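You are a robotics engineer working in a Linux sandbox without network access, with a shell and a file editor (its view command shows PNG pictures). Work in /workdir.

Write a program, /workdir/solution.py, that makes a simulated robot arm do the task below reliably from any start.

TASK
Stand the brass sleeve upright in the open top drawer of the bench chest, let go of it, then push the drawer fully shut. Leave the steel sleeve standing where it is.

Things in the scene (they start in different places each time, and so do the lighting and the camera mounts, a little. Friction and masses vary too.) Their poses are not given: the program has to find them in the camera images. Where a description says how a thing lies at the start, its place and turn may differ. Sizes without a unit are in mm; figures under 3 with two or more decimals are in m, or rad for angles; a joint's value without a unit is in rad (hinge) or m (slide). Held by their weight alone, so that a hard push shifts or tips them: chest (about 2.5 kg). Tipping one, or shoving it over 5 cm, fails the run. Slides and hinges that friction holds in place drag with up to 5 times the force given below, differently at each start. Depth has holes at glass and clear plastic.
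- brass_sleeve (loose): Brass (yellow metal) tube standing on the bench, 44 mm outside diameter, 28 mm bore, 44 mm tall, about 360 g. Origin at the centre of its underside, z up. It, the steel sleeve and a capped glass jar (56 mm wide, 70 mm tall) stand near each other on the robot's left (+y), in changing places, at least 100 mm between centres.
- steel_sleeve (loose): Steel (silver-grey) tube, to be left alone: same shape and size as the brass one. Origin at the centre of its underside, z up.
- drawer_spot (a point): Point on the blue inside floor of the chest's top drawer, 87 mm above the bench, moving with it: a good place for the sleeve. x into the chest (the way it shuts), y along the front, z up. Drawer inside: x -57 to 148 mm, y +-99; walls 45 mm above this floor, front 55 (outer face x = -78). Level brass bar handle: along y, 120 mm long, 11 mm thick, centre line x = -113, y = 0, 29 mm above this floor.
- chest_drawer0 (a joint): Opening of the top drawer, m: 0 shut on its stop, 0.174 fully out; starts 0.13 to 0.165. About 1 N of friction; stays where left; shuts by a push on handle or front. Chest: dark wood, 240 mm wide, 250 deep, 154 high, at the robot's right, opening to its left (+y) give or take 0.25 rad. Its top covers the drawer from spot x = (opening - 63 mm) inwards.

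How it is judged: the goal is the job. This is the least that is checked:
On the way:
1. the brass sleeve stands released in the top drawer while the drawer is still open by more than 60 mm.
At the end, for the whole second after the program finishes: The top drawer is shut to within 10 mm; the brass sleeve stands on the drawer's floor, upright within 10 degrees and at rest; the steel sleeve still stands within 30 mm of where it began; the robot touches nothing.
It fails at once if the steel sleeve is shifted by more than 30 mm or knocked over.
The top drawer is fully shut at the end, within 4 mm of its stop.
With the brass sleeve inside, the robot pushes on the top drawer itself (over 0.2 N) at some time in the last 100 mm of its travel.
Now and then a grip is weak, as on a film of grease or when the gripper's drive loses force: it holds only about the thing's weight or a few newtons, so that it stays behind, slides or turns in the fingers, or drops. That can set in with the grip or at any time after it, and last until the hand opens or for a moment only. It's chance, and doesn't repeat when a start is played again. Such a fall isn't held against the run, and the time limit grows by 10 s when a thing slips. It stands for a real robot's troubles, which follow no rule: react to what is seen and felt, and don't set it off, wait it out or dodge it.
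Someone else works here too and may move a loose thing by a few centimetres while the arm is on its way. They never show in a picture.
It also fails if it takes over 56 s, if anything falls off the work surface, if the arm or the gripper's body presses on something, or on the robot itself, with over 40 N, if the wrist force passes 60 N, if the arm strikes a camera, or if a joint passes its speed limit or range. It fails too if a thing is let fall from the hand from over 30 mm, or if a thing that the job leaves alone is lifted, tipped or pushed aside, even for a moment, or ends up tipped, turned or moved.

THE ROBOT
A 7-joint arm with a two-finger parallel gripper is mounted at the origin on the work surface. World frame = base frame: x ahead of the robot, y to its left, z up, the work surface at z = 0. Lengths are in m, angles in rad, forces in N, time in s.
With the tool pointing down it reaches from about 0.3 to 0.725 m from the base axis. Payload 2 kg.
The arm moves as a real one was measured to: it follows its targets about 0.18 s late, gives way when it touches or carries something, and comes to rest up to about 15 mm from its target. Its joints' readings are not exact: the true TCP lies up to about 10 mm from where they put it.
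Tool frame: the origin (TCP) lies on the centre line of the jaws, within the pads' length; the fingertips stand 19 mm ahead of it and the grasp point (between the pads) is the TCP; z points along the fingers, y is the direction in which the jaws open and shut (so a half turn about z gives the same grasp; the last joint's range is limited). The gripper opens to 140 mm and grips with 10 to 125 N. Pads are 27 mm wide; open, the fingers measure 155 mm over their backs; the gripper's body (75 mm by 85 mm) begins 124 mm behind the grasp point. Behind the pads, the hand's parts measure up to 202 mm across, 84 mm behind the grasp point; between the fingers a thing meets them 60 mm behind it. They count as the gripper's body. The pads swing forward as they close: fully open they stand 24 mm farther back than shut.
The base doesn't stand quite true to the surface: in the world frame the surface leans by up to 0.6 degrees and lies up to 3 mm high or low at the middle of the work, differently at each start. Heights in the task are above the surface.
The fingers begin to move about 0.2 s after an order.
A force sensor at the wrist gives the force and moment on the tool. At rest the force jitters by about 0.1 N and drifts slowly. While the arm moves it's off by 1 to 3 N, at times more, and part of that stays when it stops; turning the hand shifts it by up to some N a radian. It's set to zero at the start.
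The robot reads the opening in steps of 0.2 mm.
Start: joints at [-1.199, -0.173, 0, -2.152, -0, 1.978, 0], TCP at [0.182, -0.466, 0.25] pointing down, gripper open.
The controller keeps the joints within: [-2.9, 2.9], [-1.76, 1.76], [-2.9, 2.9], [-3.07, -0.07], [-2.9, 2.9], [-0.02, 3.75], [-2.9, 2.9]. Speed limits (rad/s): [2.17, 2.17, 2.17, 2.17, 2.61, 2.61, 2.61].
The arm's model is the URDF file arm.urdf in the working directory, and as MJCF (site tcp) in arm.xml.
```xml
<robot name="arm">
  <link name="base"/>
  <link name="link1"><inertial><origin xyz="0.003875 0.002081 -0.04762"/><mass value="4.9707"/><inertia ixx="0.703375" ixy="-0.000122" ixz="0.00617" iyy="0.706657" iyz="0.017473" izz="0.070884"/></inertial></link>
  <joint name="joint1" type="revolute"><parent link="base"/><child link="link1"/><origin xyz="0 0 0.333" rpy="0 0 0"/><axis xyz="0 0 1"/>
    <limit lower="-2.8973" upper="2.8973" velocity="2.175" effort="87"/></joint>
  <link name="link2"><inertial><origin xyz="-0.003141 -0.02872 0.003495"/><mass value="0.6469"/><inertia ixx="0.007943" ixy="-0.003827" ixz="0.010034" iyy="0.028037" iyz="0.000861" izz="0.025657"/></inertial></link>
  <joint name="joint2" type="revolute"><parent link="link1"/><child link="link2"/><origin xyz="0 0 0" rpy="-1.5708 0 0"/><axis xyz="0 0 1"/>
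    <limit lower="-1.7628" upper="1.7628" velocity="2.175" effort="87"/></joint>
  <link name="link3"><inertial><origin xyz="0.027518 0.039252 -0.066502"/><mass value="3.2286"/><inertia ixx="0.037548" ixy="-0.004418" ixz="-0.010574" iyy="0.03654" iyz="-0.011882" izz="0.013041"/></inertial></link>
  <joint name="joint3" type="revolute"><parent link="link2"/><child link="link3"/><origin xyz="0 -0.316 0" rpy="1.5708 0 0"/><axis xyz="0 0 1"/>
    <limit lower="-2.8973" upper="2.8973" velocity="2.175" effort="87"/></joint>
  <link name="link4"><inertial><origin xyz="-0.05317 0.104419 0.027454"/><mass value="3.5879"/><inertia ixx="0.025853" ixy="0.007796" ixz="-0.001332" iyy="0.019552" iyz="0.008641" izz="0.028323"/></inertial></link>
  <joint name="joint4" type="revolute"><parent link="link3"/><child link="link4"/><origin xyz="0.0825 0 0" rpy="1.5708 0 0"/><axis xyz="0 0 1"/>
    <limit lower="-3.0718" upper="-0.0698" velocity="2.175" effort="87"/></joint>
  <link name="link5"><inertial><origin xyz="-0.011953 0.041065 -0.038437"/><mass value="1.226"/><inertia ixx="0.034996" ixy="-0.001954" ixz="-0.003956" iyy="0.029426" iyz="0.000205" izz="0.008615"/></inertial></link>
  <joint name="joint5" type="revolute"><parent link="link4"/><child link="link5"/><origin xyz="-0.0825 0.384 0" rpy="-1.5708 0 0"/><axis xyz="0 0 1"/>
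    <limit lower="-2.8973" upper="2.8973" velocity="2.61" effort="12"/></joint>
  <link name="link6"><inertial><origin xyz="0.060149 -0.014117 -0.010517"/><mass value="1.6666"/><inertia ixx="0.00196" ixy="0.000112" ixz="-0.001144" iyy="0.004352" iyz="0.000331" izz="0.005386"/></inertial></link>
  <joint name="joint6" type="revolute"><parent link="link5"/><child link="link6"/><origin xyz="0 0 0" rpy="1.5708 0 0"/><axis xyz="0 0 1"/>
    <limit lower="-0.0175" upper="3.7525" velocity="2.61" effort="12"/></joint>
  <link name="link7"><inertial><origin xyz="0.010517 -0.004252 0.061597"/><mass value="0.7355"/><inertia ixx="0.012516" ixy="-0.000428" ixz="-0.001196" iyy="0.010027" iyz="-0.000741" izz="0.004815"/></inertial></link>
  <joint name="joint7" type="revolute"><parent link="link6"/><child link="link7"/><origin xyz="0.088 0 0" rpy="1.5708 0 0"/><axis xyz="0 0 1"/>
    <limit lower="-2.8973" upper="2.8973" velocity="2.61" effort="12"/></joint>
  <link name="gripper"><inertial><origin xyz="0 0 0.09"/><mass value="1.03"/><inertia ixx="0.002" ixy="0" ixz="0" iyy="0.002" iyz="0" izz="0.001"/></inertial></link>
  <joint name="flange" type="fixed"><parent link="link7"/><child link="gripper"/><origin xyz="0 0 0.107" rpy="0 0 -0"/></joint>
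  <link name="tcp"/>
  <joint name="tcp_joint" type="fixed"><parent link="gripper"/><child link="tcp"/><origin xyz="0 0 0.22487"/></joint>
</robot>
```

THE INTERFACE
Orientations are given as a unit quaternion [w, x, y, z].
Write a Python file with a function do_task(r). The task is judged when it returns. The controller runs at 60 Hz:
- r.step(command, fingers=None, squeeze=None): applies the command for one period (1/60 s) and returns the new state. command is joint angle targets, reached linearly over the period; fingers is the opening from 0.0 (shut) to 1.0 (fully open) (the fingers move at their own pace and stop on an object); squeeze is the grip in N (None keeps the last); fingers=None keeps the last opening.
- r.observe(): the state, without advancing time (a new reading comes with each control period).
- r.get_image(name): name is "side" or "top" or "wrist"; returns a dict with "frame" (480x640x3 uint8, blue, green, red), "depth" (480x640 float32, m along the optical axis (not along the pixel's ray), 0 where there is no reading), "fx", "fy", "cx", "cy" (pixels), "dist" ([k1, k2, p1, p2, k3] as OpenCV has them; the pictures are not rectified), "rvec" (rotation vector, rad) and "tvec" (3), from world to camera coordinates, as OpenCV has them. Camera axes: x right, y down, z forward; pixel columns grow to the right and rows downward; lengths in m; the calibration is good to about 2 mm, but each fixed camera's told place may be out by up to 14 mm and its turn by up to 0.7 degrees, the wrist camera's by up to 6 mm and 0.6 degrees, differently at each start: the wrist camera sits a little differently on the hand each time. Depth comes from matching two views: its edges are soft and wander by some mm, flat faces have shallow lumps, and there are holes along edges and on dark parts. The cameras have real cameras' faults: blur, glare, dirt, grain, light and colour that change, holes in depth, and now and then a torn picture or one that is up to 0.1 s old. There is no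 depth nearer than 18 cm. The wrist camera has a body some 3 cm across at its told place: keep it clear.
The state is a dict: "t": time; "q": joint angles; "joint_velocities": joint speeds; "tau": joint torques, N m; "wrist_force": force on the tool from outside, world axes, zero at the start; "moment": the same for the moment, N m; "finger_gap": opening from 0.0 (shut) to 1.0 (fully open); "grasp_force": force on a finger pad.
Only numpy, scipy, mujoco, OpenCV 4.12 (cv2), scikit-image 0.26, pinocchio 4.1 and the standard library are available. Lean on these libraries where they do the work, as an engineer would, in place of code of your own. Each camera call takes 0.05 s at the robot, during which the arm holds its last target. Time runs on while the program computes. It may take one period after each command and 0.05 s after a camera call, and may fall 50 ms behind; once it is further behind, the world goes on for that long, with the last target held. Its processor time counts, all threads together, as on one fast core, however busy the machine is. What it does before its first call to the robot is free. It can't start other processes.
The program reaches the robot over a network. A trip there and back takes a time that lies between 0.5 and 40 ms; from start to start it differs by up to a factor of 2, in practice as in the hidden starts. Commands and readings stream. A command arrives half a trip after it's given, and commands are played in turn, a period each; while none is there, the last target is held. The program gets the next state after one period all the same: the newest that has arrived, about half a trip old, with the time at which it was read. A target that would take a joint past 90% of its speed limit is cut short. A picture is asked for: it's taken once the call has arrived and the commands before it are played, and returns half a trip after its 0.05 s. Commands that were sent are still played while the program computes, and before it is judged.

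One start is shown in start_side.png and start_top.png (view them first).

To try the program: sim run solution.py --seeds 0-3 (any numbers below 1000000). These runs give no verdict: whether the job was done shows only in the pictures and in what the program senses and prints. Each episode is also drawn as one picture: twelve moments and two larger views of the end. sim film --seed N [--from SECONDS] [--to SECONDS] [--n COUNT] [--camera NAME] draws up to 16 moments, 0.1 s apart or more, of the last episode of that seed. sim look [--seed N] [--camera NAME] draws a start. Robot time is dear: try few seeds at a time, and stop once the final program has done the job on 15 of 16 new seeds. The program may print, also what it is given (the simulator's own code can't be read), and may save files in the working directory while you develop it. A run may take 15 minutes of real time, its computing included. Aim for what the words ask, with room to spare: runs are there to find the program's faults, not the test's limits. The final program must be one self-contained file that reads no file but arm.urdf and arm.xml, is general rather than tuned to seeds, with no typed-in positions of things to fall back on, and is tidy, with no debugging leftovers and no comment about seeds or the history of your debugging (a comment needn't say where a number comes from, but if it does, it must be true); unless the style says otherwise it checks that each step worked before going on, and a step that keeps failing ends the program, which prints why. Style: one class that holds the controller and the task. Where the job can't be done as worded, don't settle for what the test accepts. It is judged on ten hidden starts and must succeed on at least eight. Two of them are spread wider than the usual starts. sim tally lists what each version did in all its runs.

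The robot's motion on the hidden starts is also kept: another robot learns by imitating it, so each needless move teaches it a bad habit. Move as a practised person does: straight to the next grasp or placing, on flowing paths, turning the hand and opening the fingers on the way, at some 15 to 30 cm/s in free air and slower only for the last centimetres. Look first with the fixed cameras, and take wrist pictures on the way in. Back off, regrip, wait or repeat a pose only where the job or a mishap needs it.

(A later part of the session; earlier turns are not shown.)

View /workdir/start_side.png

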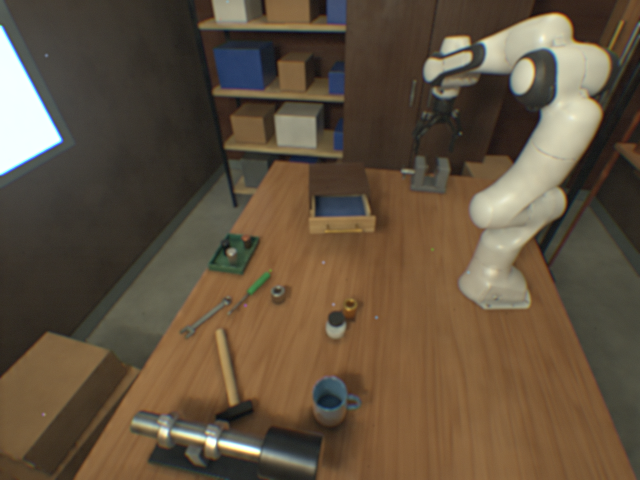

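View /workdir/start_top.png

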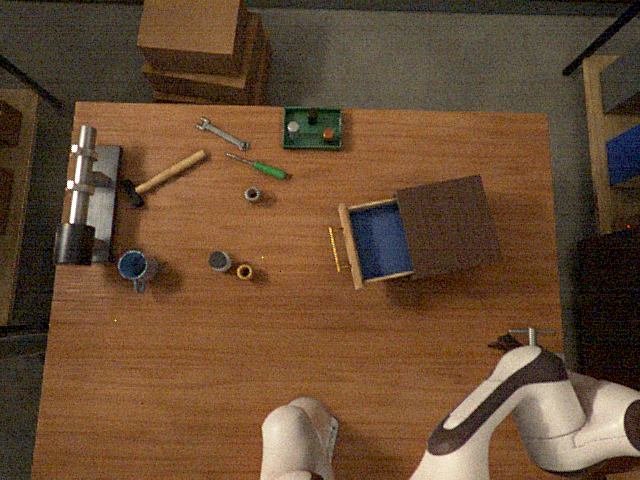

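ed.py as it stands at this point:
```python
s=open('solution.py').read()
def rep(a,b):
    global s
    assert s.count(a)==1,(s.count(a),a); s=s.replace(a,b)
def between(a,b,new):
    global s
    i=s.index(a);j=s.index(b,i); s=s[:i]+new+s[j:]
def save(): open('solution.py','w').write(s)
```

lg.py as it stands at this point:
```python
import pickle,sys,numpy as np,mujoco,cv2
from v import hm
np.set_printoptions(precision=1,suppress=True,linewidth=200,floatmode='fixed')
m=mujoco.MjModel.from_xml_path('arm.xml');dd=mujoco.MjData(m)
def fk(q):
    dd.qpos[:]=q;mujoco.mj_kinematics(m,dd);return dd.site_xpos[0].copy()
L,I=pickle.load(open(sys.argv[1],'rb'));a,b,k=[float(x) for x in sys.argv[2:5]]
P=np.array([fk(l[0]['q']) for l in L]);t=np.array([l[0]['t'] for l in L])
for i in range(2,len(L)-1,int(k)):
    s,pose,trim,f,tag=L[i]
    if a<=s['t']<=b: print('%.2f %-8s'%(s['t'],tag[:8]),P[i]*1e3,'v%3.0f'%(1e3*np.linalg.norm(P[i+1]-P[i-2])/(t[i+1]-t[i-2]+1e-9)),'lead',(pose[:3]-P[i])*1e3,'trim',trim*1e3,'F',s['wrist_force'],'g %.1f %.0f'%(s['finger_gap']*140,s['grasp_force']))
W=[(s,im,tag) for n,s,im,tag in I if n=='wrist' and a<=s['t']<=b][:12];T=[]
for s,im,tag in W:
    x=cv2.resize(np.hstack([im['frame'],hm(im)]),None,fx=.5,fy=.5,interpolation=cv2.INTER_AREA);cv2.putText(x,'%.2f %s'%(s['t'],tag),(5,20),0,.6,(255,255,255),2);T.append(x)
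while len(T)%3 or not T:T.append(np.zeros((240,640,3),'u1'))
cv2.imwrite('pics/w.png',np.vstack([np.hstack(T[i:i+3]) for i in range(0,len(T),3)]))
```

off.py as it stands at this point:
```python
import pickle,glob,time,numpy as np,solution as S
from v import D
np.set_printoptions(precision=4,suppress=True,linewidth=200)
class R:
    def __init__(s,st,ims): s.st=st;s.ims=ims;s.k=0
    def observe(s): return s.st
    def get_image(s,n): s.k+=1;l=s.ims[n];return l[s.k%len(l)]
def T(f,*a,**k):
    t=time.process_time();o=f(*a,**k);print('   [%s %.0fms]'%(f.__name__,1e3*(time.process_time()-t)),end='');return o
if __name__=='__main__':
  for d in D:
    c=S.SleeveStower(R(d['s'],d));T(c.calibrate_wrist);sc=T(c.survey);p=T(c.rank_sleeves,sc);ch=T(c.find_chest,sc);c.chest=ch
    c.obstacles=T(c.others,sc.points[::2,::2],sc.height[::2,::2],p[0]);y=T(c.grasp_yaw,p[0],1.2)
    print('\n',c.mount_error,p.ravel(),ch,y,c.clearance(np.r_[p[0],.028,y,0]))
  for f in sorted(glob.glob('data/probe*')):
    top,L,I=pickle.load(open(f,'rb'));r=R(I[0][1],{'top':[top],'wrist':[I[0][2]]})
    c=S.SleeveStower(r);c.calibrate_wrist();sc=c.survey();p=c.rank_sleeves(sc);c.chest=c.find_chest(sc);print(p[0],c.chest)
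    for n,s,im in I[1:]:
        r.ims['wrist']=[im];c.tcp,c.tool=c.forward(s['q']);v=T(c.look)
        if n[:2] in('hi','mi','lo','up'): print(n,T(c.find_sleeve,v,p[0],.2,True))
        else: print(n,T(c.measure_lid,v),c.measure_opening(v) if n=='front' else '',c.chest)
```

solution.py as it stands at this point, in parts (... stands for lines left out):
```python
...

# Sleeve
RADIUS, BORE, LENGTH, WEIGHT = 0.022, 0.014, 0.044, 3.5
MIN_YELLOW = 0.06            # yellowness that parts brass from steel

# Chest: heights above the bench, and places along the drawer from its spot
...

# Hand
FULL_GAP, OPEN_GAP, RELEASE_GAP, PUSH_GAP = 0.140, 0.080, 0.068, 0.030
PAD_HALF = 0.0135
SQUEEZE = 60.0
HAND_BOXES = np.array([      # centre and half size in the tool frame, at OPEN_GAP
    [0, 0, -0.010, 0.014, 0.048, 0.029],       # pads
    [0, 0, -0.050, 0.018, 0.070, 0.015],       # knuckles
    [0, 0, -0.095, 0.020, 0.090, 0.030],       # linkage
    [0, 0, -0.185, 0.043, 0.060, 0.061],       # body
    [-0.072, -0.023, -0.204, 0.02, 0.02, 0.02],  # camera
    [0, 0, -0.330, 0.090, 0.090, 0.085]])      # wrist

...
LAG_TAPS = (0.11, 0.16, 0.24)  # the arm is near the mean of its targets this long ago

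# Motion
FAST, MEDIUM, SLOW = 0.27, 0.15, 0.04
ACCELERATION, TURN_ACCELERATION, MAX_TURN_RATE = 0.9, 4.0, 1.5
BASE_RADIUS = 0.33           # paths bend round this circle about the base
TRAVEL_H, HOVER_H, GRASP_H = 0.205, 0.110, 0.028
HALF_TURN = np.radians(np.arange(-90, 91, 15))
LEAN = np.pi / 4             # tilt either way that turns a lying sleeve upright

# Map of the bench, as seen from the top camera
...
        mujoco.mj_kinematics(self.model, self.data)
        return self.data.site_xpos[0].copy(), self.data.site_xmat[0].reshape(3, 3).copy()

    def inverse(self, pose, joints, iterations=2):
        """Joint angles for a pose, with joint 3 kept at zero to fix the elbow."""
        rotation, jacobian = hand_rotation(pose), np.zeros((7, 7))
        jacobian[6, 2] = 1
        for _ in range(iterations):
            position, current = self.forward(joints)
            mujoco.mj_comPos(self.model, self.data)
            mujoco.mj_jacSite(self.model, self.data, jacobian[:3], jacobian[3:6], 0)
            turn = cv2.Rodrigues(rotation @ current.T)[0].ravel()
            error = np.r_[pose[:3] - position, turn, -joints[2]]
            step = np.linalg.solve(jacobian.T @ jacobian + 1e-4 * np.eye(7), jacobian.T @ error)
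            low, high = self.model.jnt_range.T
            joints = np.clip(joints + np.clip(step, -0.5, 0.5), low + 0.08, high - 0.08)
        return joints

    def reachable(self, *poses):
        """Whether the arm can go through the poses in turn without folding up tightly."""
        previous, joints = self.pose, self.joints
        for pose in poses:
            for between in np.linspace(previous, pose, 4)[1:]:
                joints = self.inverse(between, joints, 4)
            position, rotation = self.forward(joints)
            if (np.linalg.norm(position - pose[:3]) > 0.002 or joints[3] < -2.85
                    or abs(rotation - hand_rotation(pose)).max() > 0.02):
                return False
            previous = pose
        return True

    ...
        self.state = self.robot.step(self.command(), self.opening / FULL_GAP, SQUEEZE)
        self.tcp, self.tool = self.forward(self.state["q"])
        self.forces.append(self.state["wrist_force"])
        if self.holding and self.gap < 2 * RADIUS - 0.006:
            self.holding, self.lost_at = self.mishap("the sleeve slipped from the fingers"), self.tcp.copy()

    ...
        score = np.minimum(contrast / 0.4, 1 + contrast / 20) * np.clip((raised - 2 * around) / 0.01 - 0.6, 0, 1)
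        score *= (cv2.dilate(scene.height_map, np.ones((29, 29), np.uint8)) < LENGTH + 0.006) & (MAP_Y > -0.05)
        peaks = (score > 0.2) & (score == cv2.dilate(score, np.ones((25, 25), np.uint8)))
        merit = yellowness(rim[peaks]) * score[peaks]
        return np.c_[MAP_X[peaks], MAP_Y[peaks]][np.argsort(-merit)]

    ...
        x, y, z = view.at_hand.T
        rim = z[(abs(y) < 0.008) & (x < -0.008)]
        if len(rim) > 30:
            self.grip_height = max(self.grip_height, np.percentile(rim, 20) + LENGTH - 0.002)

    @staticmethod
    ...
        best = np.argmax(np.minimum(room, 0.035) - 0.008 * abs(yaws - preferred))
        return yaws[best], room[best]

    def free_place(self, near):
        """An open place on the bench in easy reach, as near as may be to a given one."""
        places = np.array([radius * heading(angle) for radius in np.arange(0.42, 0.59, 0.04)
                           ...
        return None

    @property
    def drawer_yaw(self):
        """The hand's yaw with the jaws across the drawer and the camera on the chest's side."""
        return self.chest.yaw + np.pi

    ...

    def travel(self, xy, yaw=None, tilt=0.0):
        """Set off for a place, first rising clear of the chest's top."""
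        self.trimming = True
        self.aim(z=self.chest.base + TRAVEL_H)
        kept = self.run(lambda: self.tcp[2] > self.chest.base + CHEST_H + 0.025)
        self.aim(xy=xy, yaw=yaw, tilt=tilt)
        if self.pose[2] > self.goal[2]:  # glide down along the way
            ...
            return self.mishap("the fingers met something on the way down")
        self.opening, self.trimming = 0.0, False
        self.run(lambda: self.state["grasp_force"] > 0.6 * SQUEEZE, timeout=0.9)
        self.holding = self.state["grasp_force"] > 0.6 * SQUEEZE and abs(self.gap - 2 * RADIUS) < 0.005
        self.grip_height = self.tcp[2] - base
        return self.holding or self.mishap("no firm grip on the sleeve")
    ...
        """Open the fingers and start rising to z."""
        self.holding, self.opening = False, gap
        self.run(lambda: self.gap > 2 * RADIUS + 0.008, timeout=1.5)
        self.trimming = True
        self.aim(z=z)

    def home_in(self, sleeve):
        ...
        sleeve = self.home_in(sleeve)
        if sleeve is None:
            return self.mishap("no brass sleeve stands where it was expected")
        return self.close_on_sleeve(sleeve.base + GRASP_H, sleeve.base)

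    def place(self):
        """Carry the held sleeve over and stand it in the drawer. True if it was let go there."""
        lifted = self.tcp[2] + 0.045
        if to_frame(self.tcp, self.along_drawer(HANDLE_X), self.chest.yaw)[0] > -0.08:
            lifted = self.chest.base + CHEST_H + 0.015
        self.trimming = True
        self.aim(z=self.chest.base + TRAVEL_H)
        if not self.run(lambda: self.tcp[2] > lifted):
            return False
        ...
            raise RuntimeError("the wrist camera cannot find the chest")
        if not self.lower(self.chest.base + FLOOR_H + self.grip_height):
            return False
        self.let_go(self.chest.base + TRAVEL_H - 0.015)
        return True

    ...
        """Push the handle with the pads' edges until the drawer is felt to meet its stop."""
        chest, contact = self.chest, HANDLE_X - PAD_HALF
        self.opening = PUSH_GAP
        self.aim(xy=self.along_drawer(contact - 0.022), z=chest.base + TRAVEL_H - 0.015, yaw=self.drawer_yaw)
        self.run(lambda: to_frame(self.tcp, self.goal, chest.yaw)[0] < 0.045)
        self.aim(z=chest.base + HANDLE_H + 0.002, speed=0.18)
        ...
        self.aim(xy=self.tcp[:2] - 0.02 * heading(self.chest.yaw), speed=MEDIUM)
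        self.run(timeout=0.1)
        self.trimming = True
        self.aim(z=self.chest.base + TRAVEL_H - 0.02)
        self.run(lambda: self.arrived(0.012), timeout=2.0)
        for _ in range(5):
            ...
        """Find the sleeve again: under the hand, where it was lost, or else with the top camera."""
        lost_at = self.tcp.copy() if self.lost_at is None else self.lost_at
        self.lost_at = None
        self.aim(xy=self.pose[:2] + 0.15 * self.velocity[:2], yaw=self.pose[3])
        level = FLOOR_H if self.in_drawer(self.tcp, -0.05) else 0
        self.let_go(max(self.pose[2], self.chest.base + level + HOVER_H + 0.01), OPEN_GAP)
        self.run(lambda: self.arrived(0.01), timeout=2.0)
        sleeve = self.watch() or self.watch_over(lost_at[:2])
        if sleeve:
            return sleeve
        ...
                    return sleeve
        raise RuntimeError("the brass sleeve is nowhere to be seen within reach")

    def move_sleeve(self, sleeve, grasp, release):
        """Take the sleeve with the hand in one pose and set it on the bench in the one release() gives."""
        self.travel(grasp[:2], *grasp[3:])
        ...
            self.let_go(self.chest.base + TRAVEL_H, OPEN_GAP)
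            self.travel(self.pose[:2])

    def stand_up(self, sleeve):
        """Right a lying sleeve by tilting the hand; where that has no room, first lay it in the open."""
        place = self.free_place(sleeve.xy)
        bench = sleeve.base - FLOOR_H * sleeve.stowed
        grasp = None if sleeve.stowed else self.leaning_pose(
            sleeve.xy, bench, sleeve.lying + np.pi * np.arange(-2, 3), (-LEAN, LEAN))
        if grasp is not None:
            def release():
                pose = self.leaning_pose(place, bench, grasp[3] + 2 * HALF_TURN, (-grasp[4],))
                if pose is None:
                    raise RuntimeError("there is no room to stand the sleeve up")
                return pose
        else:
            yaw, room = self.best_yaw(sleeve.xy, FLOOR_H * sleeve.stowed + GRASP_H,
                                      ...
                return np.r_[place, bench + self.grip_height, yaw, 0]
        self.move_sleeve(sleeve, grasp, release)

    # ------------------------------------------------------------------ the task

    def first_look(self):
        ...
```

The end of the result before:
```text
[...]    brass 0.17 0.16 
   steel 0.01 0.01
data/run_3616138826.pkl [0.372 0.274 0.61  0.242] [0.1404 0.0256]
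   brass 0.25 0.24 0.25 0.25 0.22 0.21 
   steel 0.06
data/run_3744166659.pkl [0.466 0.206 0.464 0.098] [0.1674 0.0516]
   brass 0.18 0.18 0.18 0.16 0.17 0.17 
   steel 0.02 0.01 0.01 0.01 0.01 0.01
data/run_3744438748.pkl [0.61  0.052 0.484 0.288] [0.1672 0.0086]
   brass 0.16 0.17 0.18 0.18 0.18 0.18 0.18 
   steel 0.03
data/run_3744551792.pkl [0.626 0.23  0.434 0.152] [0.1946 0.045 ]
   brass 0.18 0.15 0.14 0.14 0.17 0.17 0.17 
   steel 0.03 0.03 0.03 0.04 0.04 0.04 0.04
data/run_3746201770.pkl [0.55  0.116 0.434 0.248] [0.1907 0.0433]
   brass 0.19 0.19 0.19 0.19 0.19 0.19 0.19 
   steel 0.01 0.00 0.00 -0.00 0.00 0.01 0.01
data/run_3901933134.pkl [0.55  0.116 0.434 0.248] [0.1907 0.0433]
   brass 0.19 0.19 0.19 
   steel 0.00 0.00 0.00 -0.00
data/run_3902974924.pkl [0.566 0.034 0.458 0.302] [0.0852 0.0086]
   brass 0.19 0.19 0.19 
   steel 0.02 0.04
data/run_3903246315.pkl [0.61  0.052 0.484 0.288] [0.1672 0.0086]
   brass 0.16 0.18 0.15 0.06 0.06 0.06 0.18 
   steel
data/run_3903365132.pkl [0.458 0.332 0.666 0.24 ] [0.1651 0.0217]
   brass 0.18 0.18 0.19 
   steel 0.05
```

```bash
cd /workdir; python3 - <<'E'
from ed import *
rep("MIN_YELLOW = 0.06  ","MIN_YELLOW = 0.08  ")
rep("merit = yellowness(rim[peaks]) * score[peaks]","merit = yellowness(rim[peaks] - 0.8 * bore[peaks].min(axis=1, keepdims=True)) * score[peaks]")
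save()
E
cat > inj_drop.py <<'E'
# dev only: lets go of the sleeve during the carry, at a place that depends on the start
import zlib
_step=Dev.step
def step(self):
    if not hasattr(self,'mode'): self.mode=MODES[int(abs(self.chest.yaw)*1e2)%len(MODES)];self.until=None;print('mode',self.mode)
    if self.until is None and self.holding and self.tag=='place':
        x=to_frame(self.tcp,self.along_drawer(0),self.chest.yaw)[0]
        if self.mode=='lift' or (self.mode=='carry' and x>-.32 and self.tcp[2]>.12) or (self.mode=='drawer' and x>-.05): self.until=self.state['t']+.1
    o=self.opening
    if self.until and self.state['t']<self.until: self.opening=.06
    _step(self);self.opening=o
Dev.step=step
E
for m in lift carry; do (echo "MODES=['$m']"; cat inj_drop.py) > i.py; python3 mk.py i.py; sim run dev.py --seeds 10 | grep -v measure_grip; done
```

```text
seed 10: ran (14.42 s, 0.07 s of it while the program computed)
  peaks (forces smoothed over 0.04 s; joint_speed as a share of its limit): {'wrist_N': 8.05, 'joint_speed': 0.38}
  printed:
    mode lift
      3.74 find [0.45  0.311 0.178] (array([0.4664, 0.3298]), np.float64(0.0062), None, np.float64(0.18), False)
      3.99 find [0.457 0.329 0.146] (array([0.4664, 0.33  ]), np.float64(0.0059), None, np.float64(0.18), False)
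      4.24 find [0.464 0.332 0.125] (array([0.4653, 0.3297]), np.float64(0.0055), None, np.float64(0.18), False)
      7.91 measure_lid True [ 0.574  -0.2484] yaw -1.744 open 0.1464 base 0.0042 grip 0.0303
      8.16 measure_lid True [ 0.5732 -0.2493] yaw -1.740 open 0.1464 base 0.0040 grip 0.0532
      9.76 find [ 0.598 -0.107  0.179] (array([ 0.589 , -0.1691]), np.float64(0.0905), None, np.float64(0.19), True)
      13.06 measure_lid True [ 0.5724 -0.2496] yaw -1.739 open 0.1464 base 0.0037 grip 0.0532
      13.06 measure_opening True [ 0.5724 -0.2496] yaw -1.739 open -0.0006 base 0.0037 grip 0.0532
    Done: the sleeve is in and the drawer's gap measures -0.6 mm.
    data/run_3979609172.pkl t=13.1
seed 10 drawn, picture: /workdir/pics/film_19_10.png
1 run
seed 10: ran (13.03 s, 0.07 s of it while the program computed)
  peaks (forces smoothed over 0.04 s; joint_speed as a share of its limit): {'wrist_N': 8.05, 'joint_speed': 0.55}
  printed:
    mode carry
      3.74 find [0.45  0.311 0.178] (array([0.4664, 0.3298]), np.float64(0.0062), None, np.float64(0.18), False)
      3.99 find [0.457 0.329 0.146] (array([0.4664, 0.33  ]), np.float64(0.0059), None, np.float64(0.18), False)
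      4.24 find [0.464 0.332 0.125] (array([0.4653, 0.3297]), np.float64(0.0055), None, np.float64(0.18), False)
    7.2 s: the sleeve slipped from the fingers
      7.59 measure_lid False [ 0.5683 -0.2444] yaw -1.762 open 0.1464 base -0.0010 grip 0.0303
      7.59 find [ 0.543 -0.011  0.2  ] None
      7.81 measure_lid False [ 0.5683 -0.2444] yaw -1.762 open 0.1464 base -0.0010 grip 0.0303
      7.81 find [ 0.547 -0.014  0.201] (array([0.5987, 0.0499]), np.float64(0.0039), np.float64(2.816187942193524), np.float64(0.21), False)
      8.01 measure_lid False [ 0.5683 -0.2444] yaw -1.762 open 0.1464 base -0.0010 grip 0.0303
      8.01 find [ 0.547 -0.014  0.203] (array([0.5983, 0.0503]), np.float64(0.0038), np.float64(2.869704248828939), np.float64(0.21), False)
    Stopped: there is no room to stand the sleeve up.
    data/run_3995618424.pkl t=11.7
seed 10 drawn, picture: /workdir/pics/film_20_10.png
1 run
```

```bash
cd /workdir; python3 lg.py data/run_3979609172.pkl 5 6.2 4;python3 lg.py data/run_3979609172.pkl 7.8 10 5; cat > off5.py <<'E'
from off import *
import sys
from solution import *
for f in sorted(glob.glob('data/run_39*')):
    L,I=pickle.load(open(f,'rb'));r=R(I[0][1],{'top':[x[2] for x in I[1:4]],'wrist':[I[0][2]]})
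    c=S.SleeveStower(r);c.calibrate_wrist()
    for n,s,im,tag in I[4:]:
      if tag=='place':
        r.ims['wrist']=[im];c.tcp,c.tool=c.forward(s['q']);v=c.look();x,y,z=v.at_hand.T;rim=z[(abs(y)<.008)&(x<-.008)];print(f,len(rim),np.percentile(rim,[5,20,50,80]) if len(rim) else 0)
E
python3 off5.py
```

View /workdir/pics/w.png

View /workdir/pics/film_20_10.png

```text
5.03 close_on [465.5 330.5  38.0] v 40 lead [-0.2 -0.8 -4.3] trim [ 1.2 -1.7  0.4] F [ 1.8 -2.1 -0.5] g 80.0 0
5.09 close_on [465.8 330.6  36.3] v 20 lead [-0.5 -0.9 -2.7] trim [ 1.2 -1.7  0.4] F [ 2.9 -1.3 -0.9] g 80.0 0
5.16 close_on [466.0 330.8  35.5] v  7 lead [-0.7 -1.1 -2.0] trim [ 1.2 -1.7  0.4] F [ 2.1 -1.2 -0.1] g 80.0 0
5.22 close_on [466.0 330.8  35.4] v  0 lead [-0.7 -1.1 -1.9] trim [ 1.2 -1.7  0.4] F [ 2.4 -1.5 -0.1] g 68.1 0
5.29 close_on [466.0 330.8  35.4] v  0 lead [-0.7 -1.1 -1.9] trim [ 1.2 -1.7  0.4] F [ 2.4 -1.3 -0.4] g 51.4 0
5.36 place    [466.3 330.9  36.3] v 27 lead [-1.0 -1.2 -2.5] trim [ 1.2 -1.7  0.3] F [ 5.0 -0.7 -1.1] g 40.9 60
5.42 place    [466.5 330.7  36.3] v 10 lead [-1.2 -1.0  1.0] trim [ 1.0 -1.9 -0.2] F [ 2.7 -1.4 -5.0] g 40.9 60
5.49 place    [466.5 330.7  36.3] v 10 lead [-1.2 -1.0  8.4] trim [ 0.8 -2.1 -0.6] F [ 3.0 -0.4 -4.1] g 40.9 60
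5.56 place    [466.8 330.9  38.2] v 42 lead [-1.5 -1.2 18.1] trim [ 0.6 -2.3 -0.7] F [ 1.8 -1.0 -4.6] g 41.8 34
5.62 place    [467.5 331.4  43.6] v111 lead [-2.2 -1.7 28.2] trim [ 0.3 -2.5 -0.8] F [ 2.1 -0.3 -2.7] g 56.9 0
5.69 place    [468.2 331.9  54.0] v184 lead [-2.9 -2.2 35.8] trim [-0.1 -2.8 -0.8] F [ 2.4 -1.1 -2.0] g 52.0 0
5.76 place    [468.5 331.9  68.2] v222 lead [-3.2 -2.2 39.5] trim [-0.6 -3.2 -0.8] F [ 1.5 -0.5 -5.8] g 38.8 62
5.83 place    [468.0 331.5  83.7] v238 lead [-2.7 -1.8 42.1] trim [-1.1 -3.5 -0.8] F [ 2.5 -3.1 -4.6] g 38.8 61
5.89 place    [467.3 330.9  99.9] v246 lead [-1.4 -3.7 41.4] trim [-1.5 -3.8 -0.8] F [ 3.0 -0.2 -4.5] g 38.8 61
5.96 place    [466.7 330.1 116.2] v241 lead [ 0.7 -9.1 37.5] trim [-1.8 -4.0 -0.8] F [ 2.6  0.6 -3.2] g 38.8 61
6.03 place    [466.9 327.4 131.3] v224 lead [  3.0 -16.7  33.9] trim [-2.1 -4.0 -0.7] F [ 2.2  1.9 -2.7] g 38.8 61
6.09 place    [468.0 321.7 144.7] v221 lead [  5.2 -24.8  30.8] trim [-2.3 -3.8 -0.6] F [ 1.7  0.6 -2.5] g 38.8 61
6.16 place    [470.0 312.6 156.8] v236 lead [  6.9 -30.9  27.7] trim [-2.5 -3.4 -0.3] F [ 1.4 -1.4 -3.6] g 38.8 61
7.81 place    [ 569.3 -103.0  204.0] v251 lead [  9.1 -35.9  -0.1] trim [-1.1 -2.3  0.2] F [ 3.4 -1.5 -3.0] g 38.8 61
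7.89 place    [ 573.8 -121.5  204.0] v211 lead [  7.2 -28.2  -0.1] trim [-1.0 -2.3  0.2] F [ 1.7 -2.4 -4.5] g 38.8 61
8.04 place    [ 579.2 -145.2  203.9] v116 lead [  5.1 -12.5  -2.1] trim [-0.9 -2.3  0.2] F [ 2.5 -4.0 -3.8] g 38.8 61
8.12 place    [ 581.3 -152.0  203.3] v 74 lead [  5.4 -10.7  -3.3] trim [-0.7 -2.3  0.2] F [ 2.2 -0.2 -2.3] g 38.8 61
8.28 lower    [ 585.7 -159.4  201.0] v 46 lead [ 1.6 -6.1 -3.1] trim [-0.6 -2.4  0.3] F [ 2.4 -1.6 -3.4] g 38.8 61
8.36 lower    [ 586.9 -161.8  199.9] v 30 lead [  0.3  -4.8 -10.2] trim [-0.7 -2.7  0.2] F [ 2.7 -1.2 -1.9] g 38.8 61
8.44 lower    [ 586.5 -163.6  196.8] v 58 lead [  0.7  -3.4 -19.5] trim [-0.6 -3.1  0.2] F [ 2.4 -1.3 -0.9] g 38.8 61
8.53 lower    [ 586.4 -165.3  189.6] v109 lead [  0.8  -1.7 -24.8] trim [-0.4 -3.4  0.2] F [ 2.3 -2.4 -2.7] g 38.8 61
8.61 lower    [ 586.6 -166.6  179.0] v138 lead [  0.7  -0.4 -25.9] trim [-0.3 -3.5  0.2] F [ 1.1 -1.6 -0.6] g 38.8 61
8.69 lower    [ 586.9 -167.4  166.9] v145 lead [  0.4   0.4 -20.1] trim [-0.3 -3.5  0.2] F [ 1.6 -1.2 -3.1] g 38.8 61
8.78 lower    [ 587.1 -167.6  156.3] v110 lead [  0.1   0.5 -12.8] trim [-0.3 -3.5  0.2] F [ 2.2 -1.5 -6.1] g 38.8 61
8.86 lower    [ 587.4 -167.6  149.3] v 69 lead [-0.1  0.6 -9.2] trim [-0.3 -3.5  0.2] F [ 2.0 -1.0 -4.7] g 38.8 61
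8.94 let_go   [ 587.8 -167.7  146.5] v  9 lead [-0.5  0.7 -9.5] trim [-0.3 -3.5  0.2] F [ 0.7 -1.5  5.2] g 38.8 62
9.03 let_go   [ 588.2 -168.0  146.4] v  4 lead [-0.9  0.9 -7.7] trim [-0.3 -3.5  0.2] F [ 0.3 -0.8  7.1] g 39.0 62
9.11 let_go   [ 588.3 -168.0  146.6] v  2 lead [-1.0  0.9 -5.3] trim [-0.3 -3.5  0.2] F [ 1.2 -1.2  3.1] g 38.8 62
9.19 let_go   [ 588.2 -167.9  146.3] v  4 lead [-0.9  0.9 -4.1] trim [-0.3 -3.5  0.2] F [ 2.9 -1.6 -0.3] g 50.9 0
9.28 check_st [ 588.2 -167.9  146.3] v  0 lead [-0.5  3.4 -1.3] trim [-0.5 -3.4 -0.4] F [ 2.5 -1.9 -0.7] g 67.6 0
9.36 check_st [ 588.3 -167.7  146.4] v 11 lead [ 0.9 11.8  7.8] trim [-0.7 -3.1 -1.1] F [ 2.1 -2.7 -0.7] g 68.1 0
9.44 check_st [ 589.1 -164.8  148.3] v 73 lead [ 2.5 23.6 18.6] trim [-0.8 -2.7 -1.6] F [ 2.0 -3.9 -1.7] g 68.1 0
9.53 check_st [ 590.5 -156.3  154.5] v163 lead [ 4.5 34.6 23.1] trim [-1.1 -2.4 -1.8] F [ 1.7 -2.8 -0.8] g 68.1 0
9.61 check_st [ 592.8 -141.8  163.6] v232 lead [ 5.7 40.7 22.0] trim [-1.4 -2.4 -1.8] F [ 1.8 -1.5 -0.2] g 68.1 0
9.69 check_st [ 595.9 -123.2  172.9] v261 lead [ 6.3 43.8 17.7] trim [-1.7 -2.5 -1.3] F [ 1.2 -1.2  0.3] g 68.1 0
9.84 push_shu [601.6 -86.0 185.6] v263 lead [ 4.0 27.1  7.4] trim [-1.9 -2.7 -0.7] F [1.8 0.1 1.5] g 68.1 0
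9.93 push_shu [604.1 -68.4 189.1] v184 lead [ 4.3 25.8  4.7] trim [-2.0 -2.8 -0.0] F [1.9 0.1 0.0] g 68.1 0
data/run_3901933134.pkl 237 [-0.0191 -0.0183 -0.0155  0.0044]
data/run_3901933134.pkl 237 [-0.0189 -0.0182 -0.0159  0.0055]
data/run_3902974924.pkl 250 [-0.0205 -0.0199 -0.017   0.0015]
data/run_3902974924.pkl 255 [-0.0205 -0.0198 -0.0168  0.0012]
data/run_3903246315.pkl 251 [-0.0192 -0.0186 -0.0153  0.0026]
data/run_3903246315.pkl 247 [-0.0193 -0.0187 -0.0151  0.0033]
data/run_3903365132.pkl 252 [-0.0206 -0.0199 -0.0175  0.0024]
data/run_3903365132.pkl 257 [-0.0206 -0.02   -0.017   0.0028]
data/run_3979609172.pkl 149 [0.0106 0.0112 0.0125 0.022 ]
data/run_3979609172.pkl 143 [0.0105 0.0112 0.0123 0.0227]
```

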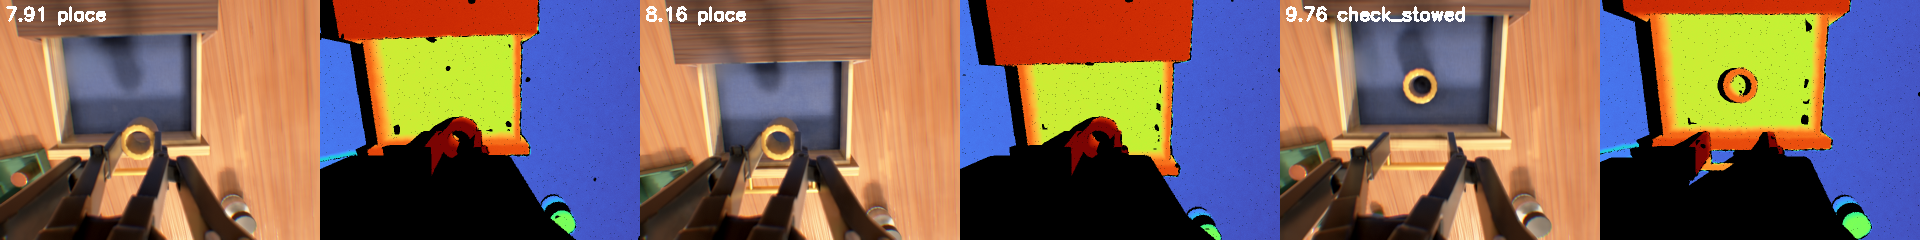

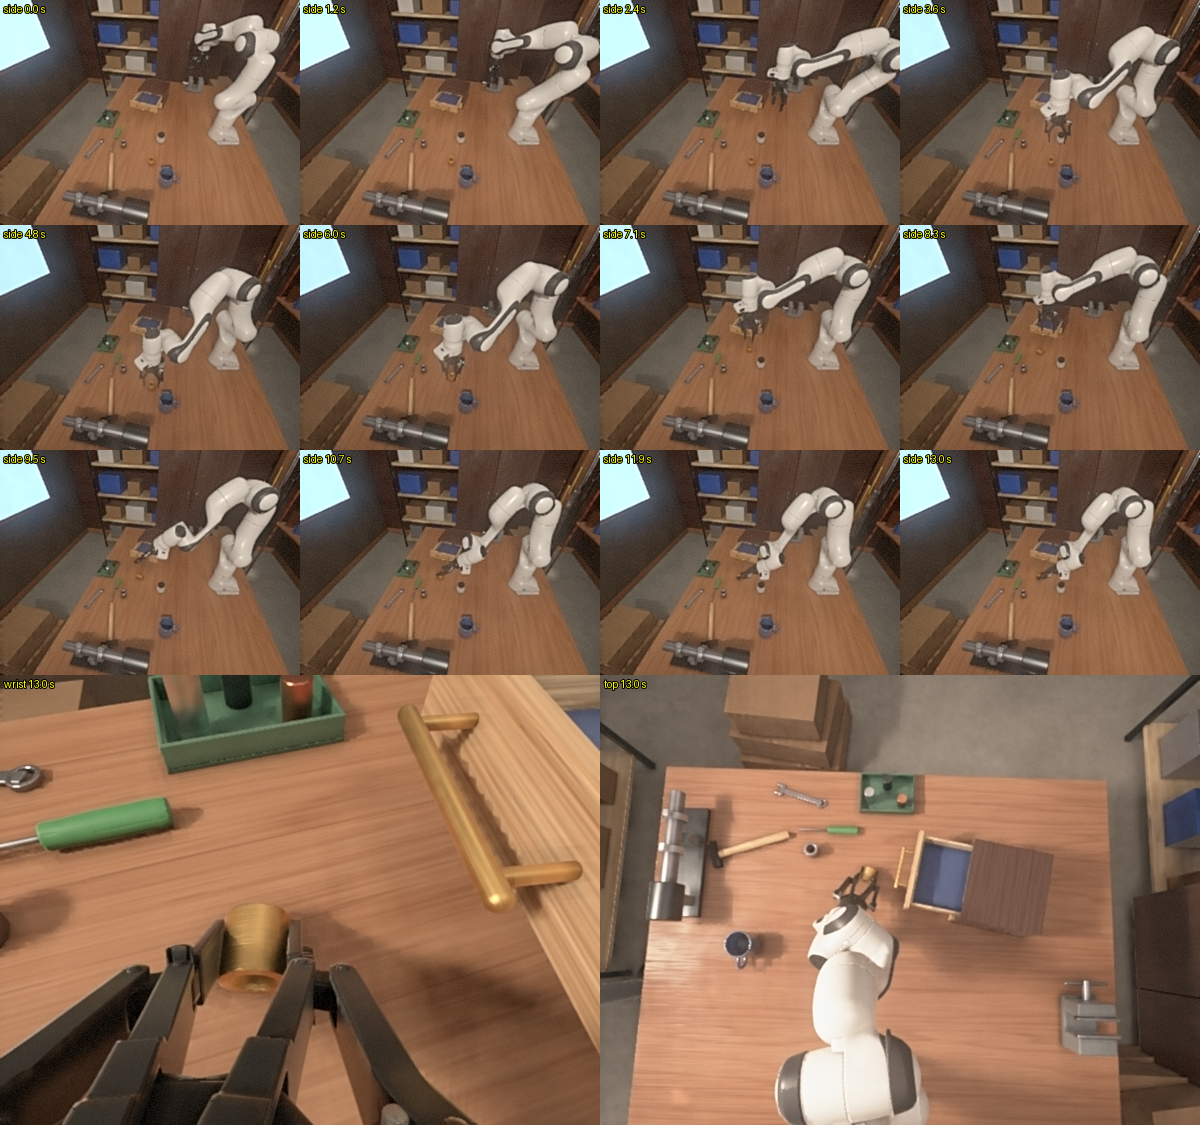

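```bash
cd /workdir; cat > off6.py <<'E'
from off import *
from solution import *
L,I=pickle.load(open('data/run_3995618424.pkl','rb'));r=R(I[0][1],{'top':[x[2] for x in I[1:4]],'wrist':[I[0][2]]})
c=S.SleeveStower(r);c.calibrate_wrist();sc,sl=c.first_look()
c.pose=L[-1][1].copy();c.joints=L[-1][0]['q'];print(c.pose,c.joints)
place=c.free_place(np.array([.598,.05]));print(place);O=c.all_obstacles()
for yaw in c.pose[3]+2*HALF_TURN:
    pose=np.r_[place,RADIUS,yaw,-c.pose[4]];pose[:3]-=.01*hand_rotation(pose)[:,2]
    j=c.joints
    for b in np.r_[np.linspace(c.pose,np.r_[pose[:2],.2,pose[3:]],30),np.linspace(np.r_[pose[:2],.2,pose[3:]],pose,10)]: j=c.inverse(b,j,4)
    print('%.2f %.3f'%(yaw,c.clearance(O,pose)),c.reachable(np.r_[pose[:2],.2,pose[3:]],pose),j,c.forward(j)[0]-pose[:3])
E
python3 off6.py
```

```text
[ 0.5922  0.0519  0.0313  2.8697 -0.7854] [ 0.1334  0.2453  0.0036 -2.4015 -2.2363  2.7724 -0.5607]
[0.5673 0.1209]
-0.27 0.015 False [ 0.3252  0.2167  0.     -2.4679 -2.0621  2.6738  2.5589] [-0. -0. -0.]
0.25 0.016 False [ 0.2078  0.2093 -0.     -2.434   2.8173  2.861  -2.8173] [-0.0007  0.0012 -0.0002]
0.78 0.013 True [ 0.0604  0.2274 -0.     -2.4571  1.9167  2.6264 -2.514 ] [-0.  0. -0.]
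1.30 -0.011 True [-0.1129  0.3746 -0.     -2.2286  1.2062  2.2976 -2.3973] [-0.  0.  0.]
1.82 -0.005 True [-0.1451  0.6147 -0.     -1.8018  0.7693  1.9262 -2.4308] [-0.  0.  0.]
2.35 -0.002 True [-0.0731  0.9204  0.     -1.2348  0.4872  1.5185 -2.5566] [-0.  0.  0.]
2.87 0.041 False [ 0.058   1.2602 -0.     -0.5728  0.2476  1.0892 -2.7923] [-0.0187 -0.0045  0.0081]
3.39 0.048 False [ 0.1952  1.496   0.     -0.1572  0.0325  0.7519 -2.8173] [-0.0804 -0.0154  0.0211]
3.92 0.051 False [ 0.3945  1.4957  0.     -0.1715 -0.324   0.9444 -2.8173] [-0.0166 -0.005   0.    ]
4.44 0.048 False [ 0.5093  0.8653  0.     -1.3378 -0.5262  1.5871 -2.8173] [-0.0001  0.     -0.0001]
4.96 0.029 False [ 0.5686  0.572   0.     -1.8799 -0.8258  1.9882 -2.8173] [-0.0002 -0.     -0.0001]
5.49 0.016 False [ 0.5144  0.3436  0.     -2.2817 -1.2993  2.3533 -2.8173] [-0.0002 -0.0001 -0.0002]
6.01 0.015 False [ 0.6257  0.4159 -0.0001 -1.655  -2.8173  3.6725 -1.4069] [-0.0541  0.3389  0.1292]
```

```bash
cd /workdir; python3 - <<'E'
from ed import *
between("    def inverse(","    def aim(",'''    def inverse(self, pose, joints, iterations=2):
        """Joint angles for a pose; the spare freedom draws joints 3 and 5 towards zero."""
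        rotation, jacobian = hand_rotation(pose), np.zeros((6, 7))
        low, high = self.model.jnt_range.T
        for _ in range(iterations):
            position, current = self.forward(joints)
            mujoco.mj_comPos(self.model, self.data)
            mujoco.mj_jacSite(self.model, self.data, jacobian[:3], jacobian[3:], 0)
            error = np.r_[pose[:3] - position, cv2.Rodrigues(rotation @ current.T)[0].ravel()]
            step = -0.03 * joints * [0, 0, 1, 0, 1, 0, 0]
            step += jacobian.T @ np.linalg.solve(jacobian @ jacobian.T + 1e-4 * np.eye(6), error - jacobian @ step)
            joints = np.clip(joints + np.clip(step, -0.5, 0.5), low + 0.08, high - 0.08)
        return joints

    def rehearse(self, joints, *poses):
        """The joints after going through the poses; None if that takes the arm near its limits."""
        low, high = self.model.jnt_range.T
        for start, end in zip(poses, poses[1:]):
            for pose in np.linspace(start, end, 11)[1:]:
                before, joints = joints, self.inverse(pose, joints, 4)
                near_limit = np.any((joints < low + 0.2) | (joints > high - 0.2)) or joints[3] > -0.7
                if near_limit or abs(joints - before).max() > 0.5:
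                    return None
        return joints

''')
rep("FAST, MEDIUM, SLOW","FAST, MEDIUM, SLOW") if 0 else None
rep("TRAVEL_H, HOVER_H, GRASP_H = 0.205, 0.110, 0.028","TRAVEL_H, HOVER_H, GRASP_H = 0.205, 0.110, 0.028\nCARRY_H = 0.220              # clears the drawer's front even with the sleeve slid to the fingertips\nLEAVE_H = 0.190              # clears it with the hand empty")
rep("[-0.072, -0.023, -0.204, 0.02, 0.02, 0.02],  # camera","[-0.072, -0.02, -0.204, 0.03, 0.04, 0.03],  # camera")
rep("np.percentile(rim, 20) + LENGTH - 0.002","np.percentile(rim, 20) + LENGTH")
rep("self.gap < 2 * RADIUS - 0.006","self.gap < HELD_GAP[0]")
rep("and abs(self.gap - 2 * RADIUS) < 0.005","and HELD_GAP[0] < self.gap < HELD_GAP[1]")
rep("PAD_HALF = 0.0135\n","HELD_GAP = (0.034, 0.050)    # the pads give a little under the squeeze\nPAD_HALF = 0.0135\n")
rep("""        self.trimming = True
        self.aim(z=self.chest.base + TRAVEL_H)
        if not self.run(lambda: self.tcp[2] > lifted)""","""        self.trimming = True
        self.aim(z=self.chest.base + CARRY_H)
        if not self.run(lambda: self.tcp[2] > lifted)""")
rep("lifted = self.chest.base + CHEST_H + 0.015","lifted = self.chest.base + CHEST_H + 0.025")
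rep("""        return self.close_on_sleeve(sleeve.base + GRASP_H, sleeve.base)
""","""        self.chest.base = sleeve.base
        return self.close_on_sleeve(sleeve.base + GRASP_H, sleeve.base)
""")
rep("self.let_go(self.chest.base + TRAVEL_H - 0.015)","self.let_go(self.chest.base + LEAVE_H)")
rep("z=chest.base + TRAVEL_H - 0.015,","z=chest.base + LEAVE_H,")
rep("self.aim(z=self.chest.base + TRAVEL_H - 0.02)","self.aim(z=self.chest.base + LEAVE_H)")
rep("""        self.aim(z=self.chest.base + TRAVEL_H)
        kept =""","""        self.aim(z=self.chest.base + (CARRY_H if self.holding else TRAVEL_H))
        kept =""")
between("    def free_place(","    @property\n    def drawer_yaw",'''    def free_places(self, near):
        """Open places on the bench in easy reach, the roomiest and nearest first."""
        places = np.array([radius * heading(angle) for radius in (0.42, 0.48, 0.54, 0.60)
                           for angle in np.arange(0, 1.0, 0.12)])
        room = spatial.cKDTree(self.all_obstacles()[:, :2]).query(places)[0]
        merit = np.minimum(room, 0.15) - 0.15 * np.linalg.norm(places - near, axis=1)
        usable = (room > 0.07) & (to_frame(places, self.along_drawer(HANDLE_X), self.chest.yaw)[0] < -0.08)
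        return places[usable][np.argsort(-merit[usable])]

    def leaning_poses(self, route, joints, xy, bench, yaws, tilts):
        """Tilted poses round a sleeve at xy that are free and can be reached after the route."""
        obstacles = self.all_obstacles()
        poses = [np.r_[xy, RADIUS, yaw, tilt] for yaw in yaws for tilt in tilts]
        for pose in sorted(poses, key=lambda pose: np.linalg.norm(pose[3:] - route[-1][3:])):
            pose[:3] -= 0.010 * hand_rotation(pose)[:, 2]  # keeps the pads' corners off the bench
            if self.clearance(obstacles, pose) > 0.015:
                pose[2] += bench
                above = np.r_[pose[:2], bench + TRAVEL_H, pose[3:]]
                there = self.rehearse(joints, *route, above, pose)
                if there is not None:
                    yield pose, above, there

    def plan_righting(self, sleeve):
        """Poses to take a lying sleeve with the hand tilted, and to stand it with the opposite tilt."""
        yaws = sleeve.lying + np.pi * np.arange(-2, 3)
        for grasp, above, joints in self.leaning_poses([self.pose], self.joints, sleeve.xy, sleeve.base,
                                                       yaws, (-LEAN, LEAN)):
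            for place in self.free_places(sleeve.xy)[:6]:
                for release, _, _ in self.leaning_poses([grasp, above], joints, place, sleeve.base,
                                                        grasp[3] + 2 * HALF_TURN, (-grasp[4],)):
                    return grasp, release
        return None

    def plan_shifting(self, sleeve):
        """Poses to take a lying sleeve from above, by its sides or its ends, and lay it in the open."""
        level = FLOOR_H * sleeve.stowed
        yaw, room = self.best_yaw(sleeve.xy, level + GRASP_H, sleeve.lying + np.pi / 2 * np.arange(-4, 5),
                                  self.pose[3])
        places = self.free_places(self.along_drawer(-0.35))
        if room < 0 or not len(places):
            raise RuntimeError("the sleeve lies where the hand has no room")
        # With its axis along the arm's sweep the sleeve is easiest to right afterwards.
        turn = np.arctan2(places[0][1], places[0][0]) + np.pi / 2 - sleeve.lying
        turn = (turn + yaw - self.drawer_yaw / 2 + np.pi / 2) % np.pi - np.pi / 2 + self.drawer_yaw / 2
        return (np.r_[sleeve.xy, sleeve.base + GRASP_H, yaw, 0],
                np.r_[places[0], sleeve.base - level + GRASP_H, turn, 0])

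''')
between("    def move_sleeve(","    # ------------------------------------------------------------------ the task",'''    def stand_up(self, sleeve):
        """Right a lying sleeve; where the tilted hand has no room, lay it in the open instead."""
        grasp, release = (not sleeve.stowed and self.plan_righting(sleeve)) or self.plan_shifting(sleeve)
        self.travel(grasp[:2], *grasp[3:])
        self.run(self.arrived, timeout=6.0)
        if not (self.close_on_sleeve(grasp[2], sleeve.base) and self.travel(release[:2], *release[3:])
                and self.run(lambda: self.arrived(0.012), timeout=6.0) and self.lower(release[2])):
            return
        self.let_go(self.chest.base + TRAVEL_H, OPEN_GAP)
        self.travel(release[:2])

''')
rep("""        self.aim(xy=self.pose[:2] + 0.15 * self.velocity[:2], yaw=self.pose[3])
""","""        self.aim(xy=self.pose[:2] + 0.15 * self.velocity[:2], yaw=self.pose[3])
        if self.pose[4] != 0 or self.goal[4] != 0:
            self.let_go(self.chest.base + TRAVEL_H, OPEN_GAP)
            self.travel(self.goal[:2])
""") if 0 else None
between("        self.aim(xy=self.pose[:2] + 0.15 *","        sleeve = self.watch() or",'''        self.aim(xy=self.pose[:2] + 0.15 * self.velocity[:2], yaw=self.pose[3], tilt=self.pose[4])
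        if abs(self.pose[4]) > 0.01 or self.in_drawer(self.tcp, -0.07) or self.goal[2] > HOVER_H + 0.03:
            self.let_go(self.chest.base + TRAVEL_H, OPEN_GAP)
            self.travel(self.goal[:2])
        else:
            self.let_go(self.chest.base + HOVER_H + 0.01, OPEN_GAP)
        self.run(lambda: self.arrived(0.01), timeout=2.0)
''')
rep("or self.goal[2] > HOVER_H + 0.03:","or self.pose[2] > HOVER_H + 0.04:")
rep("""        if not (self.close_on_sleeve(grasp[2], sleeve.base) and self.travel(release[:2], *release[3:])
                and self.run(lambda: self.arrived(0.012), timeout=6.0) and self.lower(release[2])):
            return
        self.let_go(self.chest.base + TRAVEL_H, OPEN_GAP)
        self.travel(release[:2])
""","""        if (self.close_on_sleeve(grasp[2], sleeve.base) and self.travel(release[:2], *release[3:])
                and self.run(lambda: self.arrived(0.012), timeout=6.0)):
            self.lower(release[2])
""")
save()
E
cat > off7.py <<'E'
from off import *
from solution import *
rng=np.random.default_rng(0);res=[]
class K(R):
    def step(s,q,f,sq):
        s.st=dict(s.st);v=(s.c.led-s.st['q'])*60;s.vm=np.maximum(s.vm,abs(v));s.cm=max(s.cm,abs(q-s.lq).max()*60);s.lq=q;s.st['q']=s.c.led.copy();s.st['t']+=DT;return s.st
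for d in D:
  r=K(d['s'],d);c=S.SleeveStower(r);r.c=c;r.vm=0;r.cm=0;r.lq=d['s']['q'];c.calibrate_wrist();sc,sl=c.first_look()
  for k in range(10):
    xy=sl.xy+(c.along_drawer(-.16)-sl.xy)*rng.uniform()+rng.normal(0,.03,2)
    if np.hypot(*(c.all_obstacles()[:,:2]-xy).T).min()<.035: continue
    c.travel(xy,c.drawer_yaw);c.run(c.arrived);r.vm=0;r.cm=0
    s=SimpleNamespace(xy=xy,base=0.,lying=rng.uniform(-np.pi,np.pi),stowed=False)
    t=time.process_time();p=c.plan_righting(s);kind='right'
    if p is None:
        try: p=c.plan_shifting(s);kind='shift'
        except RuntimeError: print('none',xy);continue
    tp=time.process_time()-t;t0=r.st['t'];ok=[]
    for g in p:
        c.travel(g[:2],*g[3:]);c.run(c.arrived,6);c.aim(z=g[2],speed=MEDIUM);c.run(c.arrived,3);ok.append(c.arrived())
    c.travel(g[:2]);c.run(c.arrived,4);ok.append(c.arrived())
    nxt=''
    if kind=='shift': nxt=c.plan_righting(SimpleNamespace(xy=g[:2],base=0.,lying=s.lying+p[1][3]-p[0][3],stowed=False)) is not None
    print(kind,xy.round(2),p[0][3:].round(1),p[1][3:].round(1),'plan %.2f T %.1f'%(tp,r.st['t']-t0),all(ok),'vmax %.1f cmd %.1f'%(r.vm.max(),r.cm),nxt)
E
python3 off7.py
```

```text
shift [0.56 0.09] [1.7 0. ] [0.6 0. ] plan 0.01 T 6.9 True vmax 1.7 cmd 1.8 True
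shift [0.62 0.07] [1.4 0. ] [2.2 0. ] plan 0.01 T 6.8 True vmax 0.8 cmd 1.7 True
shift [0.5  0.06] [1.6 0. ] [0.6 0. ] plan 0.01 T 6.7 True vmax 1.8 cmd 1.9 True
right [0.43 0.14] [ 1.9 -0.8] [1.9 0.8] plan 0.01 T 8.0 True vmax 1.6 cmd 1.8 
right [0.59 0.09] [ 2.4 -0.8] [1.9 0.8] plan 0.01 T 8.3 True vmax 1.8 cmd 2.0 
shift [0.54 0.06] [2.4 0. ] [0.6 0. ] plan 0.01 T 7.6 True vmax 1.9 cmd 2.0 True
shift [0.59 0.06] [1.5 0. ] [0.6 0. ] plan 0.17 T 6.8 True vmax 1.3 cmd 1.9 True
right [0.59 0.07] [ 1.4 -0.8] [0.9 0.8] plan 0.01 T 8.0 True vmax 1.9 cmd 2.7 
right [ 0.59 -0.05] [ 0.4 -0.8] [-1.7  0.8] plan 0.02 T 22.4 False vmax 3.9 cmd 17.9 
shift [0.59 0.09] [0.3 0. ] [0.1 0. ] plan 0.01 T 6.9 True vmax 1.5 cmd 2.4 True
right [0.55 0.09] [ 1.2 -0.8] [1.2 0.8] plan 0.01 T 8.0 True vmax 1.8 cmd 2.4 
right [0.54 0.16] [1.1 0.8] [ 1.1 -0.8] plan 0.01 T 8.0 True vmax 2.0 cmd 2.3 
right [0.61 0.14] [0.7 0.8] [ 0.7 -0.8] plan 0.01 T 8.1 True vmax 2.8 cmd 3.1 
shift [0.42 0.02] [1.6 0. ] [0.4 0. ] plan 0.01 T 6.5 True vmax 1.9 cmd 2.5 True
right [0.36 0.12] [ 1.5 -0.8] [-0.6  0.8] plan 0.05 T 8.5 True vmax 2.4 cmd 2.7 
right [0.4 0.1] [ 1.4 -0.8] [-1.2  0.8] plan 0.06 T 8.8 True vmax 2.2 cmd 2.9 
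right [0.44 0.02] [ 2.3 -0.8] [2.3 0.8] plan 0.12 T 7.8 True vmax 1.7 cmd 2.8 
shift [0.37 0.02] [1.4 0. ] [0.4 0. ] plan 0.01 T 6.5 True vmax 1.9 cmd 2.1 True
right [ 0.37 -0.01] [ 1.5 -0.8] [-1.2  0.8] plan 0.03 T 8.8 True vmax 2.2 cmd 3.1 
shift [0.41 0.05] [1.8 0. ] [0.4 0. ] plan 0.01 T 6.1 True vmax 1.7 cmd 2.0 True
right [0.34 0.13] [ 1.5 -0.8] [-0.6  0.8] plan 0.06 T 8.4 True vmax 2.5 cmd 2.6 
right [0.39 0.09] [ 0.1 -0.8] [-0.9  0.8] plan 0.02 T 8.7 True vmax 2.2 cmd 2.9 
shift [0.42 0.04] [0.4 0. ] [2.3 0. ] plan 0.01 T 7.7 True vmax 1.5 cmd 1.6 True
shift [0.44 0.01] [1.1 0. ] [0.7 0. ] plan 0.01 T 7.1 True vmax 1.1 cmd 1.9 True
right [ 0.46 -0.06] [ 1.5 -0.8] [2.  0.8] plan 0.01 T 7.9 True vmax 1.9 cmd 3.1 
shift [ 0.4  -0.07] [2.1 0. ] [0.7 0. ] plan 0.01 T 7.3 True vmax 1.9 cmd 1.9 True
right [0.36 0.07] [ 1.8 -0.8] [1.8 0.8] plan 0.01 T 7.9 True vmax 1.6 cmd 2.3 
right [ 0.47 -0.02] [ 0.6 -0.8] [-1.   0.8] plan 0.02 T 8.6 True vmax 2.9 cmd 3.7 
shift [ 0.43 -0.  ] [1. 0.] [0.7 0. ] plan 0.01 T 7.2 True vmax 1.1 cmd 2.7 True
right [0.35 0.28] [ 2.1 -0.8] [2.1 0.8] plan 0.01 T 7.9 True vmax 1.6 cmd 2.0 
shift [0.31 0.34] [1. 0.] [2.3 0. ] plan 0.01 T 6.9 True vmax 1.5 cmd 1.7 True
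shift [0.64 0.03] [0.8 0. ] [1.7 0. ] plan 0.01 T 6.5 True vmax 1.3 cmd 2.0 True
shift [ 0.6  -0.08] [1.1 0. ] [0.1 0. ] plan 0.01 T 6.4 True vmax 1.9 cmd 2.1 True
right [ 0.65 -0.01] [ 1.9 -0.8] [0.4 0.8] plan 0.08 T 8.7 True vmax 1.9 cmd 2.7 
shift [0.72 0.04] [1.6 0. ] [0.1 0. ] plan 0.01 T 6.5 True vmax 1.6 cmd 2.8 True
shift [0.7  0.05] [1.1 0. ] [1.7 0. ] plan 0.01 T 6.2 True vmax 1.1 cmd 2.6 True
shift [ 0.61 -0.07] [1.3 0. ] [0.1 0. ] plan 0.01 T 6.3 True vmax 1.8 cmd 2.1 True
right [ 0.53 -0.05] [ 1.6 -0.8] [1.  0.8] plan 0.10 T 7.8 True vmax 1.7 cmd 2.7 
shift [0.67 0.04] [1. 0.] [1.7 0. ] plan 0.01 T 6.2 True vmax 1.1 cmd 2.2 True
shift [0.63 0.03] [2.1 0. ] [0.1 0. ] plan 0.01 T 7.2 True vmax 1.5 cmd 2.0 True
right [0.68 0.04] [ 0.6 -0.8] [0.6 0.8] plan 0.01 T 14.0 False vmax 4.2 cmd 43.4 
right [0.66 0.04] [ 1.7 -0.8] [2.2 0.8] plan 0.02 T 8.3 True vmax 1.4 cmd 2.2 
right [0.62 0.12] [ 0.5 -0.8] [2.1 0.8] plan 0.03 T 14.2 False vmax 3.8 cmd 20.0 
shift [0.64 0.11] [1.6 0. ] [0.8 0. ] plan 0.15 T 7.0 True vmax 1.0 cmd 2.2 True
shift [0.6  0.07] [2. 0.] [0.8 0. ] plan 0.01 T 7.3 True vmax 1.3 cmd 1.6 True
right [0.66 0.08] [ 2.3 -0.8] [2.3 0.8] plan 0.01 T 8.5 True vmax 1.5 cmd 1.7 
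right [0.63 0.1 ] [ 2.6 -0.8] [2.6 0.8] plan 0.01 T 8.5 True vmax 2.1 cmd 2.5 
right [0.59 0.12] [ 2.3 -0.8] [2.3 0.8] plan 0.01 T 8.2 True vmax 1.8 cmd 1.9 
shift [0.55 0.06] [1.1 0. ] [-0.7  0. ] plan 0.01 T 6.8 True vmax 2.0 cmd 2.0 True
right [0.65 0.15] [3.2 0.8] [ 2.1 -0.8] plan 0.19 T 14.2 False vmax 3.7 cmd 22.6
```

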